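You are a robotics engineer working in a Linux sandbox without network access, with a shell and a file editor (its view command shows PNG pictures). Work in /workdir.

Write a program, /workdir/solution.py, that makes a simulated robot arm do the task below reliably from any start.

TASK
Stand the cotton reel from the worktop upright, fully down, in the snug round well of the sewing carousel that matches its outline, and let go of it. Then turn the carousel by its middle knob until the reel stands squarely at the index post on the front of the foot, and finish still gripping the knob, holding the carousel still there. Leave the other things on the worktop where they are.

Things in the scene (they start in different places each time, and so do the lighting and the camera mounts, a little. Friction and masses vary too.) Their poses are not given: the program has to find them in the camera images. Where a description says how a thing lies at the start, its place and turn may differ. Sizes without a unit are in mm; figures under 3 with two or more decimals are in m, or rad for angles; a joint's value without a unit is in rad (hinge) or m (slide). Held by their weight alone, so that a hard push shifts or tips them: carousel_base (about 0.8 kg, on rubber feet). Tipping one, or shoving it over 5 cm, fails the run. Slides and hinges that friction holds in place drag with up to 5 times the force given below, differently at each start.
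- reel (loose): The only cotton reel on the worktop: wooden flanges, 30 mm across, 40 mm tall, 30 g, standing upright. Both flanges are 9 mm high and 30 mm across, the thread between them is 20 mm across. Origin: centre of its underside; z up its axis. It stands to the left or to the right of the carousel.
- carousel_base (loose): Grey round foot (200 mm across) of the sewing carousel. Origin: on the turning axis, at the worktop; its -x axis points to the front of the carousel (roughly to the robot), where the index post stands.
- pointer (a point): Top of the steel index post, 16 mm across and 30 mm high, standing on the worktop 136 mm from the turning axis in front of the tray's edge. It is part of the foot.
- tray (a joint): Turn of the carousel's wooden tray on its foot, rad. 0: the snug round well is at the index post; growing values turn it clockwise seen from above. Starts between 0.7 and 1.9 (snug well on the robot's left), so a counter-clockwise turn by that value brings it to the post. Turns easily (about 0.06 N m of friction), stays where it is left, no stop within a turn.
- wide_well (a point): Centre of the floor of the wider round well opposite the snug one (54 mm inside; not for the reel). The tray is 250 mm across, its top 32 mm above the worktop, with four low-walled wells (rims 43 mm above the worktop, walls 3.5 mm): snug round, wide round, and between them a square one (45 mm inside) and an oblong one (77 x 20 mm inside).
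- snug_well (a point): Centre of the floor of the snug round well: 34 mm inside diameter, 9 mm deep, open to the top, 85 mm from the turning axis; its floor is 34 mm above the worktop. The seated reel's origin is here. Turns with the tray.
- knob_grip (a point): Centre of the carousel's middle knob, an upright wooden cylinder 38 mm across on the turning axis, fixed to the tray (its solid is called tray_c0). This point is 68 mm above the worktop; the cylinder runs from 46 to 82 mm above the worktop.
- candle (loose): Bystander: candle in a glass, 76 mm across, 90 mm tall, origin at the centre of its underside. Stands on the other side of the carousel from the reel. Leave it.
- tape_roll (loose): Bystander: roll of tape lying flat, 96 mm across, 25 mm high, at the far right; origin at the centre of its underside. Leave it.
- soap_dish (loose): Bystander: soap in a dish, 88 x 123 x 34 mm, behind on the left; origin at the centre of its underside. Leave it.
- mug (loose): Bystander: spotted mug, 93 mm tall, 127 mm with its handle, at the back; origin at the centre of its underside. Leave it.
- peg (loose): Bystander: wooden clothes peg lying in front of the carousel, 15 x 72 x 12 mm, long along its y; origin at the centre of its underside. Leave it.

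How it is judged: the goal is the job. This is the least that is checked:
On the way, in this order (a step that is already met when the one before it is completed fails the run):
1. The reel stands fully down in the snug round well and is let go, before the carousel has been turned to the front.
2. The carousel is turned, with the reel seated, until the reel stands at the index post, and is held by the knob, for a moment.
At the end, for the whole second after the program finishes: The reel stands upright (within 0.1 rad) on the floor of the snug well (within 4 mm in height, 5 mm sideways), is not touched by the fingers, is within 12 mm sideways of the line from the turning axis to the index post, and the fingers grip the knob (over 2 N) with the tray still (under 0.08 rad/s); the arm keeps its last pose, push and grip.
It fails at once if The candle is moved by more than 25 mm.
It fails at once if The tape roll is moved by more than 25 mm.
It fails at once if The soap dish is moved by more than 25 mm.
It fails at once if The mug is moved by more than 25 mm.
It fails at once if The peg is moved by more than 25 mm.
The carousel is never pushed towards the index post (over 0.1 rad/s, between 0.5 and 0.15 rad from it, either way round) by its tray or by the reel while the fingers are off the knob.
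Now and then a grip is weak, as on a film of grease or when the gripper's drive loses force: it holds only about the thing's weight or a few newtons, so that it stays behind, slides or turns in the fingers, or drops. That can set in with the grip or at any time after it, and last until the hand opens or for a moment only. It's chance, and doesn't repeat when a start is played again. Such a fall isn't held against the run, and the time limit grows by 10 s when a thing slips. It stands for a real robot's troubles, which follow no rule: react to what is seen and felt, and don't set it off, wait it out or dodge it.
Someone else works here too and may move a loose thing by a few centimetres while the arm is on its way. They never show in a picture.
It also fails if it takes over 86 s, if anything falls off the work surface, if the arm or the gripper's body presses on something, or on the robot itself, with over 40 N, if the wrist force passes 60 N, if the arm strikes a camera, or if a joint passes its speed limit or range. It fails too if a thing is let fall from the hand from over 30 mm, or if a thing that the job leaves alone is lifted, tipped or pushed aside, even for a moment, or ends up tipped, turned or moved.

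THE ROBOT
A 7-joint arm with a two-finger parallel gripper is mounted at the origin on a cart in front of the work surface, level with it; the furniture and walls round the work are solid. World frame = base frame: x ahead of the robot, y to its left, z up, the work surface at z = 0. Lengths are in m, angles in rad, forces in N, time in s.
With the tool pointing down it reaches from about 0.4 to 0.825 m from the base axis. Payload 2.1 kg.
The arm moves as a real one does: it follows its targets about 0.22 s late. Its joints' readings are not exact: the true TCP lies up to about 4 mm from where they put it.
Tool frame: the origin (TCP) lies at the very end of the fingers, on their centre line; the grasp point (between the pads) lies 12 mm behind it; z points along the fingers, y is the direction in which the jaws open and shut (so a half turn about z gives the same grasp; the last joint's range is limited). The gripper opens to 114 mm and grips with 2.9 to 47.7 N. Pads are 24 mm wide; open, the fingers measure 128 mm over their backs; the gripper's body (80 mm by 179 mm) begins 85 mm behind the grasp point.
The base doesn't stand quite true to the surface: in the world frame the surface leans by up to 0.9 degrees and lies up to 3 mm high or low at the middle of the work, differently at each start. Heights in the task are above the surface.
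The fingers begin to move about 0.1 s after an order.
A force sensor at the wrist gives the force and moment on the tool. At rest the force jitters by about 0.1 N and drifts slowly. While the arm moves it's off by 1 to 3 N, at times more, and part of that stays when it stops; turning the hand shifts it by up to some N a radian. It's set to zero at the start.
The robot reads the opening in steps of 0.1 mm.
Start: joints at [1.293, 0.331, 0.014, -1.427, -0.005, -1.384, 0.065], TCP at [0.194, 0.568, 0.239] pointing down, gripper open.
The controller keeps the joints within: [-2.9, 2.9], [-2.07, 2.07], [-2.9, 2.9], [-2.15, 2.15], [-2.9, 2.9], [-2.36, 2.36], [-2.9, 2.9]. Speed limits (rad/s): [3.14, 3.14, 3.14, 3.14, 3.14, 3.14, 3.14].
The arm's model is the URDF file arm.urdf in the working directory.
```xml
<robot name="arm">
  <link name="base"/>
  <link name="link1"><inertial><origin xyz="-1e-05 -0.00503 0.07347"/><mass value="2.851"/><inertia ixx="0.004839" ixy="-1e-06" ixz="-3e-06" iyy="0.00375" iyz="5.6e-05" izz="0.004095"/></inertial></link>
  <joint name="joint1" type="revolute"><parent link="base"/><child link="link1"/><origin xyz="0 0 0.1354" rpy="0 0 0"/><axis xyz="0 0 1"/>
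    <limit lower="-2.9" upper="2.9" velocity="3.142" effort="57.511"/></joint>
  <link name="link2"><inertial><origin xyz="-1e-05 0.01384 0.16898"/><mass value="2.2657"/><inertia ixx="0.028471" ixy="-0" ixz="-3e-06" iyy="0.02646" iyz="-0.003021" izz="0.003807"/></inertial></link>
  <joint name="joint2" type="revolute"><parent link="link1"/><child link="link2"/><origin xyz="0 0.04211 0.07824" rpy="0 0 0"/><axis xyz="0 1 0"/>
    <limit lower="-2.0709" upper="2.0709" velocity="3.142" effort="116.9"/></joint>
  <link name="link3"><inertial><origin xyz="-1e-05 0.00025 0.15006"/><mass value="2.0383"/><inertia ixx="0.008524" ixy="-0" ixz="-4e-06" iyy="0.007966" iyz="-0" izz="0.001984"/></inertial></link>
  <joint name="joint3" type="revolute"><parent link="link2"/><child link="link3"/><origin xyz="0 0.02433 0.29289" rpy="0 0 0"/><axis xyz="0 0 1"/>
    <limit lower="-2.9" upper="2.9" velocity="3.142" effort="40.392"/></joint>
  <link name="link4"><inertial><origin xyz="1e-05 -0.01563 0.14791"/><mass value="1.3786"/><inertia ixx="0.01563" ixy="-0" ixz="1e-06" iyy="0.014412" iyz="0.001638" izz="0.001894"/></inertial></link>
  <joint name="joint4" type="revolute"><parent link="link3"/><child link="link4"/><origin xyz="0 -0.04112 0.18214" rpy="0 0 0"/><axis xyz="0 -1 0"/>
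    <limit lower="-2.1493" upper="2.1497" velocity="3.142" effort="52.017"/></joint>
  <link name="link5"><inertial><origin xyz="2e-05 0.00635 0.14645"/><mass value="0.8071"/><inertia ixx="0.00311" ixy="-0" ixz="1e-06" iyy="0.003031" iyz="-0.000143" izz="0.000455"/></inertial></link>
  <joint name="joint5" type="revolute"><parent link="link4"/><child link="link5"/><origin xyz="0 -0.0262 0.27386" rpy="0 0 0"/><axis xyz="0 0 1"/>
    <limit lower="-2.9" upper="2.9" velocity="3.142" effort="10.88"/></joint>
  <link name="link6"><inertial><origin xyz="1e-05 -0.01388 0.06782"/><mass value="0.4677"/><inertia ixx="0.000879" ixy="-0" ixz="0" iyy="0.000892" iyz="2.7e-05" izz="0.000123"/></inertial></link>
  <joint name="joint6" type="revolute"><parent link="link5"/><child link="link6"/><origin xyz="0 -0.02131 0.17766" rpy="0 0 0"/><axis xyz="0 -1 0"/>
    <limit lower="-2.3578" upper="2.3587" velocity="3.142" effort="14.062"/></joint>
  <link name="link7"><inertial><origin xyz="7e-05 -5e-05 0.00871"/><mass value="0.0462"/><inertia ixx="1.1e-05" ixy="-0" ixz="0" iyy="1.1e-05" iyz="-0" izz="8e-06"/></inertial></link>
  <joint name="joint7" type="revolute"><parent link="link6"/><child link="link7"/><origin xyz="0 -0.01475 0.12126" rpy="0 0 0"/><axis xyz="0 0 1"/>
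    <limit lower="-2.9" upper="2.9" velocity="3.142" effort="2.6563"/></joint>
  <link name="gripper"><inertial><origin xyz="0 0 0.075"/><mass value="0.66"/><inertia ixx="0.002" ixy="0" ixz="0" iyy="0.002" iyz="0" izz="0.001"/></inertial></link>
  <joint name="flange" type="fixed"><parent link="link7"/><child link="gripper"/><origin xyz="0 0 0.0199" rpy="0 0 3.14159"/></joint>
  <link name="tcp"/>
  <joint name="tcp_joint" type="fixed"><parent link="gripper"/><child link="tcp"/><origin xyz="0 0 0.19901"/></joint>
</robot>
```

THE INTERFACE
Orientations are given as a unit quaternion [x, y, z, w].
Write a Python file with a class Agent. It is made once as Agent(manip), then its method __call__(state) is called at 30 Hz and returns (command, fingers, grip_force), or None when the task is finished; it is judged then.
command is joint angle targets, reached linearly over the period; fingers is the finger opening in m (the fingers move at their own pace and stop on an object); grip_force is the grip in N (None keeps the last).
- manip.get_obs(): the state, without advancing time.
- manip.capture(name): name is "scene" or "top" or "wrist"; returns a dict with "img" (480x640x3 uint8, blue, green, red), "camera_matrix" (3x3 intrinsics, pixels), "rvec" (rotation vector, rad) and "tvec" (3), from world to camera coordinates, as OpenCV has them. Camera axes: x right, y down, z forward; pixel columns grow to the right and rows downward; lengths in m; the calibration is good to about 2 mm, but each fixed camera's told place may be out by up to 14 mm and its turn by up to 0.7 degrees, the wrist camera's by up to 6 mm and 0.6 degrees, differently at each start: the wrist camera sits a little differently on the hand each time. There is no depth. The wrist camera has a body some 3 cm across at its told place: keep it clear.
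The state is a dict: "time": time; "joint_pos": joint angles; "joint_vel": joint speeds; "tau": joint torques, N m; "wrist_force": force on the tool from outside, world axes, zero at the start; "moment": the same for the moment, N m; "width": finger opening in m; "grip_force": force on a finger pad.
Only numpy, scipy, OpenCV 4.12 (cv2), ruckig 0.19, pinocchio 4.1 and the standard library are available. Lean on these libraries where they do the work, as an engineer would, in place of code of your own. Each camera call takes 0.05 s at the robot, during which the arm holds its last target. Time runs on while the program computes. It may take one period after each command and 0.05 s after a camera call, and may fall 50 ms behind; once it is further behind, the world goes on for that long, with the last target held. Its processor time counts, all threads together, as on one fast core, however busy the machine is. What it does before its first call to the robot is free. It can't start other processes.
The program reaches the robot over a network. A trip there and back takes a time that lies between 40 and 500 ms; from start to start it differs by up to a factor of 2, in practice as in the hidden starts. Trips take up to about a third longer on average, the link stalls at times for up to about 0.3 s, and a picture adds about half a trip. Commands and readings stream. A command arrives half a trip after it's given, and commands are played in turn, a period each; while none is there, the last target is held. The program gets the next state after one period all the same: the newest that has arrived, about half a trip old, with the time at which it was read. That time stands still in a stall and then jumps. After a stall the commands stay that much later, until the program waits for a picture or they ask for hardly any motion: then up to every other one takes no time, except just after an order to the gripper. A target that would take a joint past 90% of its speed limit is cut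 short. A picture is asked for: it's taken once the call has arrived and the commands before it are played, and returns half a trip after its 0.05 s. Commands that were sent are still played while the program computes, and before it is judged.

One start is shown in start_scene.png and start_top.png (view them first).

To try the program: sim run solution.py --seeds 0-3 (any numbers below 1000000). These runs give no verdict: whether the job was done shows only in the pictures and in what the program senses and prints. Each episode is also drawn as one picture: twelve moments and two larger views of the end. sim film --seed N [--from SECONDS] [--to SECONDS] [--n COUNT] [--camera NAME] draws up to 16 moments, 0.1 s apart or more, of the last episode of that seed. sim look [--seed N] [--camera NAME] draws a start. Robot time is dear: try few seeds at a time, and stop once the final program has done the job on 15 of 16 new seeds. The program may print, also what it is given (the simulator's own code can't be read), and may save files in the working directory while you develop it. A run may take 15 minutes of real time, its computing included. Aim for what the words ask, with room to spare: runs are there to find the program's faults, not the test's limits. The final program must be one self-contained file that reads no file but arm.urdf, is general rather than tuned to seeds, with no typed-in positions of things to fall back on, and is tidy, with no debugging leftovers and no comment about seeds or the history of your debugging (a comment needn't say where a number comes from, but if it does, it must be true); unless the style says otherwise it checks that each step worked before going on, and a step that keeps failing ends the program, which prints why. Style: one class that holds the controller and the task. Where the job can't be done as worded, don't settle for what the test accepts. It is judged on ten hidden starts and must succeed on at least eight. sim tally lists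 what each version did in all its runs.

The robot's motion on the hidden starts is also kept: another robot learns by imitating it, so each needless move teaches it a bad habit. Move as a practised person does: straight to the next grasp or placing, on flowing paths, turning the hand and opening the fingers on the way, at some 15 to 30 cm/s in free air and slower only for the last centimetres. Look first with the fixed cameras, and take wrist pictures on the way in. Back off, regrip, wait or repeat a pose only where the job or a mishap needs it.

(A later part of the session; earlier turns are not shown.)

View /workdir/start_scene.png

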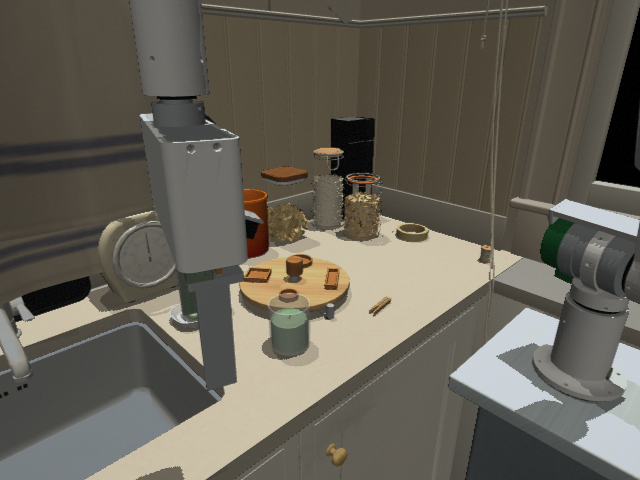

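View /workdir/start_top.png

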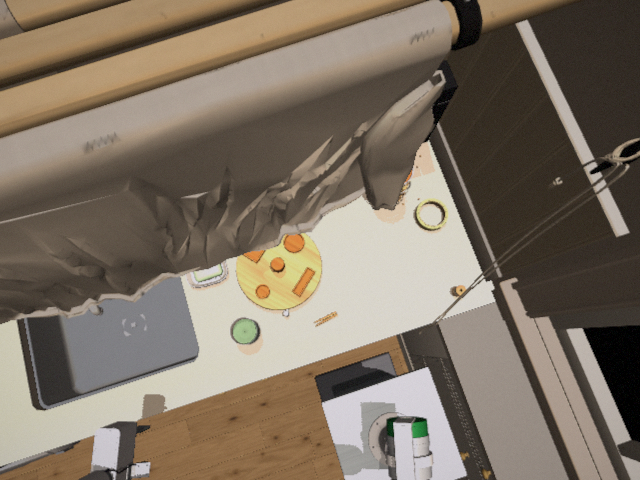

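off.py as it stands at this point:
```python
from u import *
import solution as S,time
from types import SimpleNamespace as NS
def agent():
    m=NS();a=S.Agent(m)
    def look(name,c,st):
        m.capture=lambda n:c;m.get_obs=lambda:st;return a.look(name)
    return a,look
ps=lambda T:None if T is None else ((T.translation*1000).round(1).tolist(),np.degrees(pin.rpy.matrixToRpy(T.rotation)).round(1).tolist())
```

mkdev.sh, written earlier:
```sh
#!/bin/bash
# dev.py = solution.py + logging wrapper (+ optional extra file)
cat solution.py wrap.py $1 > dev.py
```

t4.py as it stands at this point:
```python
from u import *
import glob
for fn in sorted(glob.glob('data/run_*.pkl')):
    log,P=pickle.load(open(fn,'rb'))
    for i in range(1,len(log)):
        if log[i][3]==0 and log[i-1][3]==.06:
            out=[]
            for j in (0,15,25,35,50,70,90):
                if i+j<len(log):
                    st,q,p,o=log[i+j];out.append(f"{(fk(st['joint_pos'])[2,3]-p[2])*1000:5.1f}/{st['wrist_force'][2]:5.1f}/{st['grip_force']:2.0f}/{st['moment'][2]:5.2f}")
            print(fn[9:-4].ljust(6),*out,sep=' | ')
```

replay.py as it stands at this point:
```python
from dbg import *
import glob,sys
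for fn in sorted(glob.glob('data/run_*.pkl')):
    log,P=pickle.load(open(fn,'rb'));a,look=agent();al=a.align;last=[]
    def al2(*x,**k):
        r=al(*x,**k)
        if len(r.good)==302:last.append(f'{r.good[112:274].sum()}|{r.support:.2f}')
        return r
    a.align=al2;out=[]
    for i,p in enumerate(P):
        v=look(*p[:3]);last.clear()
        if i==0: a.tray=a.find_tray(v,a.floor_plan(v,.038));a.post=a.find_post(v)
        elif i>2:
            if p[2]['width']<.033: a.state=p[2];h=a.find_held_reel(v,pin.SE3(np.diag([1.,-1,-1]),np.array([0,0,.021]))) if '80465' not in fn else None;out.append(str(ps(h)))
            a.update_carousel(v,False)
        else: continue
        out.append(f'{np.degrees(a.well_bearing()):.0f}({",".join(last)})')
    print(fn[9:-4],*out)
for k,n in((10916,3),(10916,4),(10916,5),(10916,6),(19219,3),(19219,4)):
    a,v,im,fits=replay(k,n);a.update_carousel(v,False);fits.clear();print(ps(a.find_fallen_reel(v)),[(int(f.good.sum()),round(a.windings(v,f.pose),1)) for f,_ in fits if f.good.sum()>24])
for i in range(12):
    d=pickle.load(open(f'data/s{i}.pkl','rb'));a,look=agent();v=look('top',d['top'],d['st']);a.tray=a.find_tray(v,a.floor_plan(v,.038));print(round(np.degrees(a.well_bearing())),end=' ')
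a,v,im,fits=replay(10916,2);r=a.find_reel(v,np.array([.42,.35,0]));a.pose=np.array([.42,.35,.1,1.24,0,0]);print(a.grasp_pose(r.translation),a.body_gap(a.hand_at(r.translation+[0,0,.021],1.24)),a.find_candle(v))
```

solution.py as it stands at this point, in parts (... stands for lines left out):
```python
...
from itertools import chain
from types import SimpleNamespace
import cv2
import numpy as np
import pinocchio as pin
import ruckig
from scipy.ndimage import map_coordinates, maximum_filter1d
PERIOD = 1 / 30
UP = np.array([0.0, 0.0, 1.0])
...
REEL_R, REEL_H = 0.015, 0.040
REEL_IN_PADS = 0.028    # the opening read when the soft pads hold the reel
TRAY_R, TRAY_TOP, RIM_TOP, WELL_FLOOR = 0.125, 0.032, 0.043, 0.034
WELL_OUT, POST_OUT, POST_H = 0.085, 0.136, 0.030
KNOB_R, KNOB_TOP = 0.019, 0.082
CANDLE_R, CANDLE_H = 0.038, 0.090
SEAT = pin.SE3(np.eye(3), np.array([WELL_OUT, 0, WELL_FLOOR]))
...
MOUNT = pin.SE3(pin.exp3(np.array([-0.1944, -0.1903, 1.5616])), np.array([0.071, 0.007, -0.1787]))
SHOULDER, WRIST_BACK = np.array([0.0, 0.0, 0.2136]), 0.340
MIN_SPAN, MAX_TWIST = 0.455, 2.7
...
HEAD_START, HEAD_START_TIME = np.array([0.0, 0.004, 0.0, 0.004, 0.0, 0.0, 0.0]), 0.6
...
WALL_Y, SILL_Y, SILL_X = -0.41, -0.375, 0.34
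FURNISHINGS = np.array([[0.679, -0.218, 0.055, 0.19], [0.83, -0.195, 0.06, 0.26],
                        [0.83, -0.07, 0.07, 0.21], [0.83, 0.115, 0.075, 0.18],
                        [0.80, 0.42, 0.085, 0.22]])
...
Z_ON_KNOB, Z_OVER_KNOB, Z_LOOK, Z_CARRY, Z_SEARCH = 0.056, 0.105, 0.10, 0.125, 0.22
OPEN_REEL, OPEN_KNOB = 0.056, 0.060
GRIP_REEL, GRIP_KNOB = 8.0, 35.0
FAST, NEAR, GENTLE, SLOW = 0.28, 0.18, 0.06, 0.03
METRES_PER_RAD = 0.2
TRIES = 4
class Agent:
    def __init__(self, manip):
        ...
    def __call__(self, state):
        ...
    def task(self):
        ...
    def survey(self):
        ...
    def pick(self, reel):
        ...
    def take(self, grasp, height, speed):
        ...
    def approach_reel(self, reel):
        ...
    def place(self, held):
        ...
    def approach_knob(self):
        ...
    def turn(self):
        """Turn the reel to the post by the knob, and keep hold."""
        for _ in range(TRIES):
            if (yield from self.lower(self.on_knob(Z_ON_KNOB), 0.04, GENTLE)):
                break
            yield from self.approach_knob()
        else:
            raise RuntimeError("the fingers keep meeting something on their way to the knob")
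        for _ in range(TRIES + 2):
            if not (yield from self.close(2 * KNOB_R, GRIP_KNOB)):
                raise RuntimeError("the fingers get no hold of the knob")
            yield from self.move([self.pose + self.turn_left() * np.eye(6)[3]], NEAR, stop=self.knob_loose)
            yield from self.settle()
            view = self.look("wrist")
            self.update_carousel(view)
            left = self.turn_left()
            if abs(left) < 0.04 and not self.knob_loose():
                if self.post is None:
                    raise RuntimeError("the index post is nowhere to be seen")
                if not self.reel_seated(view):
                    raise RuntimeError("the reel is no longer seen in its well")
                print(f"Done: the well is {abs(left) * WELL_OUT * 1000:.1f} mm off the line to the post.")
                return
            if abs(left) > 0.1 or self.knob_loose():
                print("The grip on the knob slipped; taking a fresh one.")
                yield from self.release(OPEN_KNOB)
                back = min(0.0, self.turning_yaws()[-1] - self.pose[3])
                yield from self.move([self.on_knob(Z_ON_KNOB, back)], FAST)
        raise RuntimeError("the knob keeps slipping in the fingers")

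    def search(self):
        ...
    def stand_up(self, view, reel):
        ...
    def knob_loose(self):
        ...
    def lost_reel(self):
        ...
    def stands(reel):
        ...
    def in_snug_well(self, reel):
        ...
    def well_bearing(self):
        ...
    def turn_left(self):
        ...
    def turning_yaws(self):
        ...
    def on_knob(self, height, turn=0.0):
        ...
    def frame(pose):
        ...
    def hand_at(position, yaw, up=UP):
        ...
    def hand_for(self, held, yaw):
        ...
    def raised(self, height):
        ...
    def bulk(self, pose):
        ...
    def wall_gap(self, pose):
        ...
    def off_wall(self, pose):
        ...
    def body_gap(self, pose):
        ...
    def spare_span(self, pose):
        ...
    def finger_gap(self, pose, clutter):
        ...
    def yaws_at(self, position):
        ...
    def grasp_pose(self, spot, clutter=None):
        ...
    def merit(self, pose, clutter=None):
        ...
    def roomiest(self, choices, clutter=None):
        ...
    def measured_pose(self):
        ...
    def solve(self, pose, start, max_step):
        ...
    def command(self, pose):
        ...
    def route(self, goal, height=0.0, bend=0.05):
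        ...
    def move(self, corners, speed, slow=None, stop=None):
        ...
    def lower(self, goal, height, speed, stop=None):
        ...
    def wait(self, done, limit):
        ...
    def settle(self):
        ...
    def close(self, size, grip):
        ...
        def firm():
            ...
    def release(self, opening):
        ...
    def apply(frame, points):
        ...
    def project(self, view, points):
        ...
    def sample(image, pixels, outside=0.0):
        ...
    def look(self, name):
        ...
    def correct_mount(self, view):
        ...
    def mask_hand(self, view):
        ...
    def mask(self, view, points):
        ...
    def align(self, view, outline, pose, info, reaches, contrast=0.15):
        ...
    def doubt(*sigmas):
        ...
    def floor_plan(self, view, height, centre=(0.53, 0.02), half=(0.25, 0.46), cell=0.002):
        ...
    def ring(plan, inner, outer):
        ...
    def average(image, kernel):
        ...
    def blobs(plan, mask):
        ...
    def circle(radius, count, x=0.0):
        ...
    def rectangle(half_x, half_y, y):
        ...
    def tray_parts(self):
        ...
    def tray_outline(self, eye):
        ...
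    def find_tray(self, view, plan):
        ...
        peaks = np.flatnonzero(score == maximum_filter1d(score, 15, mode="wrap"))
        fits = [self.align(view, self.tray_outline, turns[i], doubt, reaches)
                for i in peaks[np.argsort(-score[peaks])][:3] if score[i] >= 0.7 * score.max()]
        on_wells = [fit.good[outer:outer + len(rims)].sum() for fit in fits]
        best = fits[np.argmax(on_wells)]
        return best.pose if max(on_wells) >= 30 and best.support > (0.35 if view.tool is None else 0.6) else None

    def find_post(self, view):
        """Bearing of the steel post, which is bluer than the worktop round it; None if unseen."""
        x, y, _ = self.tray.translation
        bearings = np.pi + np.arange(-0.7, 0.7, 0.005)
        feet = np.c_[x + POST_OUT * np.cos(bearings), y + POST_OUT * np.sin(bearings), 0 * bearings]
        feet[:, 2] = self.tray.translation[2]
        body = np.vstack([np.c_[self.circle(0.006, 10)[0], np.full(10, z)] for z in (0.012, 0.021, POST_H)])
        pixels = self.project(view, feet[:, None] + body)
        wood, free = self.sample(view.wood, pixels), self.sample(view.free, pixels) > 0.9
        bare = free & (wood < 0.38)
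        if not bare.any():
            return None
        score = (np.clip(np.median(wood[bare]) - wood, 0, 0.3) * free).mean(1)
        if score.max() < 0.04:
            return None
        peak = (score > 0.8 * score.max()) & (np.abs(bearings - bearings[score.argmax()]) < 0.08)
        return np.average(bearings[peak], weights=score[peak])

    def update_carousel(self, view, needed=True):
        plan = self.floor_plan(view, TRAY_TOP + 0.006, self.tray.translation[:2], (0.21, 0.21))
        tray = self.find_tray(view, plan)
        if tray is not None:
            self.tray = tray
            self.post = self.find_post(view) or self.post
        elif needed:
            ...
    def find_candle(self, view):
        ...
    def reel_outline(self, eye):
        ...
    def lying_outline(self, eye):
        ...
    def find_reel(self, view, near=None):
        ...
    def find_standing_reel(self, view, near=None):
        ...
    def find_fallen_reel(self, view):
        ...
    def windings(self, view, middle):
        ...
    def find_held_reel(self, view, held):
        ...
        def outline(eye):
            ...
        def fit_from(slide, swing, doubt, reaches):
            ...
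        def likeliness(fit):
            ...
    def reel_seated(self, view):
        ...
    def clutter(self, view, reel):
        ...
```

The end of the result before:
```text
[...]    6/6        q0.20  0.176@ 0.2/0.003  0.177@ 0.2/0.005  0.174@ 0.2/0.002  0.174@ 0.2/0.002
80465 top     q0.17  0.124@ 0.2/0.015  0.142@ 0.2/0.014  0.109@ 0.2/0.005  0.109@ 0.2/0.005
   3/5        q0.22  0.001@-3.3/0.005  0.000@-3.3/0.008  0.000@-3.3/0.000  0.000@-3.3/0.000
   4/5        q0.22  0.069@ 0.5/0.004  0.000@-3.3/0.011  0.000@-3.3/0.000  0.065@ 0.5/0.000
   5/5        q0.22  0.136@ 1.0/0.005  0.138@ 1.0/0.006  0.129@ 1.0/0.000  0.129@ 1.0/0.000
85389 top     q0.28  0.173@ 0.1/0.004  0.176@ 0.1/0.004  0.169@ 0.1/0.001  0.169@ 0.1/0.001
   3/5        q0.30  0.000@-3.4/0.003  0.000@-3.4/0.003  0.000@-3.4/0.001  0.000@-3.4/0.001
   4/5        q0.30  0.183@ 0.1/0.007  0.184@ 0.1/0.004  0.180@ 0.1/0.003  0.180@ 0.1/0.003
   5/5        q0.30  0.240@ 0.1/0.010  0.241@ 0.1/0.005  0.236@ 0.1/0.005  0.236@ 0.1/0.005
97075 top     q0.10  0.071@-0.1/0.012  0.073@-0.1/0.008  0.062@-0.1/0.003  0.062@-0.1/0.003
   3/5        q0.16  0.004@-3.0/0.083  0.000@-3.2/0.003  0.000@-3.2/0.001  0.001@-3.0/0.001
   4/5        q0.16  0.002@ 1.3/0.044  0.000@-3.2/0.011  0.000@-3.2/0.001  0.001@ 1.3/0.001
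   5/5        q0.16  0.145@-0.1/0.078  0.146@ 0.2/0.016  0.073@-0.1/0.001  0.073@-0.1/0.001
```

```bash
cd /workdir && cp solution.py v18.py && cat edh.py > ed.py; cat >> ed.py <<'E'
cut('''    def find_post(self, view):''','''        peak = (score > 0.8''','''    def find_post(self, view):
        """Bearing of the steel post, which is bluer than the worktop; None if unseen.

        Glare makes the worktop bluer too, so the post must beat both its sides and the worktop's bluest fifth.
        """
        bearings = (self.post or np.pi) + np.arange(-0.8, 0.8, 0.005)
        feet = self.tray.translation + POST_OUT * np.c_[np.cos(bearings), np.sin(bearings), 0 * bearings]
        body = np.vstack([np.c_[self.circle(0.006, 10)[0], np.full(10, z)] for z in (0.012, 0.021, POST_H)])
        pixels = self.project(view, feet[:, None] + body)
        wood, free = self.sample(view.wood, pixels), self.sample(view.free, pixels) > 0.9
        bare = free & (wood < 0.38)
        level = np.where(bare.sum(1) >= 3, (wood * bare).sum(1) / np.maximum(bare.sum(1), 1), np.inf)
        level = np.pad(level, 32, constant_values=np.inf)
        around = self.project(view, self.floor_plan(view, 0.0, self.tray.translation[:2], (0.21, 0.21), 0.005).points)
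        worktop = self.sample(view.wood, around)[self.sample(view.free, around) > 0.99]
        bluest = np.minimum(np.minimum(level[:-64], level[64:]), np.percentile(worktop[worktop < 0.38], 20))
        score = (np.clip(bluest[:, None] - wood, 0, 0.3) * free).mean(1)
        if score.max() < 0.035:
            return None
''')
rep('''            if not (yield from self.close(2 * KNOB_R, GRIP_KNOB)):
                raise RuntimeError("the fingers get no hold of the knob")
''','''            unloaded = self.state["wrist_force"][2]
            if not (yield from self.close(2 * KNOB_R, GRIP_KNOB)):
                raise RuntimeError("the fingers get no hold of the knob")
            # Bear down lightly: pulled up by the knob, the foot would turn along with the tray.
            self.command(self.raised(self.measured_pose()[2] - 0.001 - self.pose[2]))
            yield from self.wait(lambda: self.state["wrist_force"][2] > unloaded - 0.5, 1.0)
''')
rep('''                if self.post is None:
                    raise RuntimeError("the index post is nowhere to be seen")''','''                if self.find_post(view) is None:
                    raise RuntimeError("the index post is not seen by the reel")''')
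rep('''"The grip on the knob slipped; taking a fresh one."''','''"The knob did not come right round; taking a fresh grip."''')
rep('"the index post is not seen by the reel"','"the index post cannot be seen beside the reel"')
open('solution.py','w').write(s)
E
python3 ed.py; awk 'length>120' solution.py; cat > t6.py <<'E'
from off import *
import glob
for fn in sorted(glob.glob('data/run_*.pkl')):
    log,P=pickle.load(open(fn,'rb'));a,look=agent();out=[]
    for i,p in enumerate(P):
        v=look(*p[:3])
        if i==0: a.tray=a.find_tray(v,a.floor_plan(v,.038));r=a.post=a.find_post(v)
        elif i>2: a.update_carousel(v,False);r=a.find_post(v)
        else: continue
        out.append(r and round(np.degrees(r),1).item())
    print(fn[9:-4],out)
for i in range(12):
    d=pickle.load(open(f'data/s{i}.pkl','rb'));a,look=agent();v=look('top',d['top'],d['st']);a.tray=a.find_tray(v,a.floor_plan(v,.038));t=time.process_time();r=a.find_post(v);print(r and round(np.degrees(r),1),round((time.process_time()-t)*1000),end=' | ')
E
python3 t6.py; cat mishap3.py
```

```text
10916 [161.5, None, None, None, None, None, None, None, None, None, None, None, None, None, None, None]
1737 [191.9, None, 191.8, 192.4]
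19219 [191.3, None, None, None, None, None, 191.6]
26956 [183.1, 182.7, None, None, 183.3, 183.3]
28771 [162.7, None, 163.2, 163.2]
30517 [169.3, 168.3, 169.1, 169.1, 169.1]
31067 [197.6, None, 198.0, 198.0]
42181 [175.4, None, None, 174.8]
48547 [197.8, None, 198.2, 198.2, 198.1]
52989 [178.7, None, 177.5, 178.7]
53626 [160.2, None, None, 160.6, 160.6]
56 [170.9, 171.1, 171.5, 171.6, None, 171.3, 171.6, 171.6]
60545 [163.4, None, 163.8, 163.7]
78821 [179.7, None, None, 180.4, 180.1]
80465 [190.6, None, 190.9, 191.3]
85389 [165.8, None, 166.1, 166.1]
97075 [187.9, None, None, 188.0]
160.2 5 | 197.8 5 | 163.4 5 | 183.1 5 | 162.5 5 | 171.0 5 | 175.4 5 | 169.3 5 | 191.3 5 | 190.6 5 | 165.8 5 | 161.2 5 | 
_close=_A.close;_kl=_A.knob_loose
def _c(s,size,grip):
    r=yield from _close(s,size,grip)
    if grip>20:
        s._k=getattr(s,'_k',0)+1
        if s._k==1:s.grip=2.9
    return r
Agent.close=_c;Agent.knob_loose=lambda s:s._k>1 and _kl(s)
```

```bash
cd /workdir && cat > m5.py <<'E'

_tl=_A.turn_left
def _t2(s):
    r=_tl(s)
    if s.state['grip_force']>20 and not getattr(s,'_k',0): s._k=1;return r*.4
    return r
Agent.turn_left=_t2
E
./mkdev.sh m5.py; sim run dev.py --seeds 114 | grep -v fits; python3 t4.py | grep 97075
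```

```text
seed 114: ran (23.55 s, 0.14 s of it while the program computed)
  peaks (forces smoothed over 0.04 s; joint_speed as a share of its limit): {'wrist_N': 13.21, 'joint_speed': 0.27}
  printed:
        find_tray ([542.2, 34.1, 0.0], [0.0, 0.0, 106.2])
        find_post 187.9
        grasp_pose ([45.0, -7.0, 7.0], 45)
      t=0.00 cpu 150ms
        find_reel ([343.2, -269.4, -3.4], [-0.1, -0.4, 0.0])
        grasp_pose ([45.0, 0.0, 0.0], 49)
      t=4.71 cpu 33ms
        find_held_reel ([0.6, 0.5, 18.9], [179.4, -0.1, 0.0])
        find_tray ([560.3, 49.7, -2.8], [-0.3, 0.3, 106.3])
        find_post None
      t=9.67 cpu 59ms
        find_tray ([560.5, 49.5, -3.3], [-0.5, 0.5, 106.3])
        find_post None
        reel_seated True
      t=13.58 cpu 53ms
        find_tray ([559.9, 49.8, -3.4], [-0.3, 0.5, 138.1])
        find_post 188.1
    The knob did not come right round; taking a fresh grip.
      t=17.10 cpu 55ms
        find_tray ([560.5, 50.7, -3.3], [0.0, 0.2, -171.9])
        find_post 188.8
        find_post 189.0
        reel_seated True
    Done: the well is 1.2 mm off the line to the post.
      t=21.62 cpu 62ms
    log 97075 end 21.625 grip 35.1 F [-5.6  1.   6.5]
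seed 114 drawn, picture: /workdir/pics/film_54_114.png
1 run
97075  |  23.7/  0.3/ 0/ 0.01 |   1.2/ -0.4/ 0/ 0.01 |   1.0/  1.4/35/ 0.00 |   1.0/  3.7/35/ 0.02 |   0.8/ 12.6/35/-0.22 |   0.8/ 12.8/35/-0.22 |  -2.1/ -0.2/ 0/ 0.02
97075  |  -2.1/ -0.3/ 0/-0.02 |  -2.2/ -0.2/ 0/-0.03 |   1.1/ -6.4/35/-0.03 |   1.2/ -6.8/35/-0.07 |   1.0/ -4.0/35/-0.02 |   0.9/  3.5/35/-0.23 |   0.9/  6.9/35/-0.24
```

```bash
cd /workdir && cat edh.py > ed.py; cat >> ed.py <<'E'
rep('''                yield from self.move([self.on_knob(Z_ON_KNOB, back)], FAST)
''','''                # The arm sags as it lets go; aiming lower keeps it from pulling up on the next grip.
                height = max(self.pose[2] - self.tray.translation[2] - 0.003, RIM_TOP)
                yield from self.move([self.on_knob(height, back)], FAST)
''')
open('solution.py','w').write(s)
E
python3 ed.py; ./mkdev.sh m5.py; sim run dev.py --seeds 114 | grep -v fits | tail -14; python3 t4.py | grep 97075
```

```text
      t=13.64 cpu 51ms
        find_tray ([559.9, 49.8, -3.4], [-0.3, 0.5, 138.2])
        find_post 188.1
    The knob did not come right round; taking a fresh grip.
      t=17.16 cpu 61ms
        find_tray ([559.4, 49.6, -3.3], [0.0, 0.2, -172.4])
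        find_post 188.0
        find_post 188.1
        reel_seated True
    Done: the well is 0.6 mm off the line to the post.
      t=20.89 cpu 60ms
    log 97075 end 20.8917 grip 35.0 F [-2.   1.  10.1]
seed 114 drawn, picture: /workdir/pics/film_55_114.png
1 run
97075  |  22.4/ -0.0/ 0/ 0.02 |   1.0/ -0.3/ 0/-0.01 |   1.0/  1.2/35/ 0.02 |   1.0/  4.2/35/-0.04 |   0.8/ 12.7/35/-0.22 |   0.8/ 12.7/35/-0.22 |   1.3/ -0.2/ 0/-0.00
97075  |   1.3/ -0.2/ 0/-0.00 |   1.2/ -0.0/ 0/ 0.00 |   0.9/  4.7/35/-0.01 |   0.9/  6.0/35/-0.16 |   0.9/  9.5/35/-0.23 |   0.9/ 10.1/35/-0.21
```

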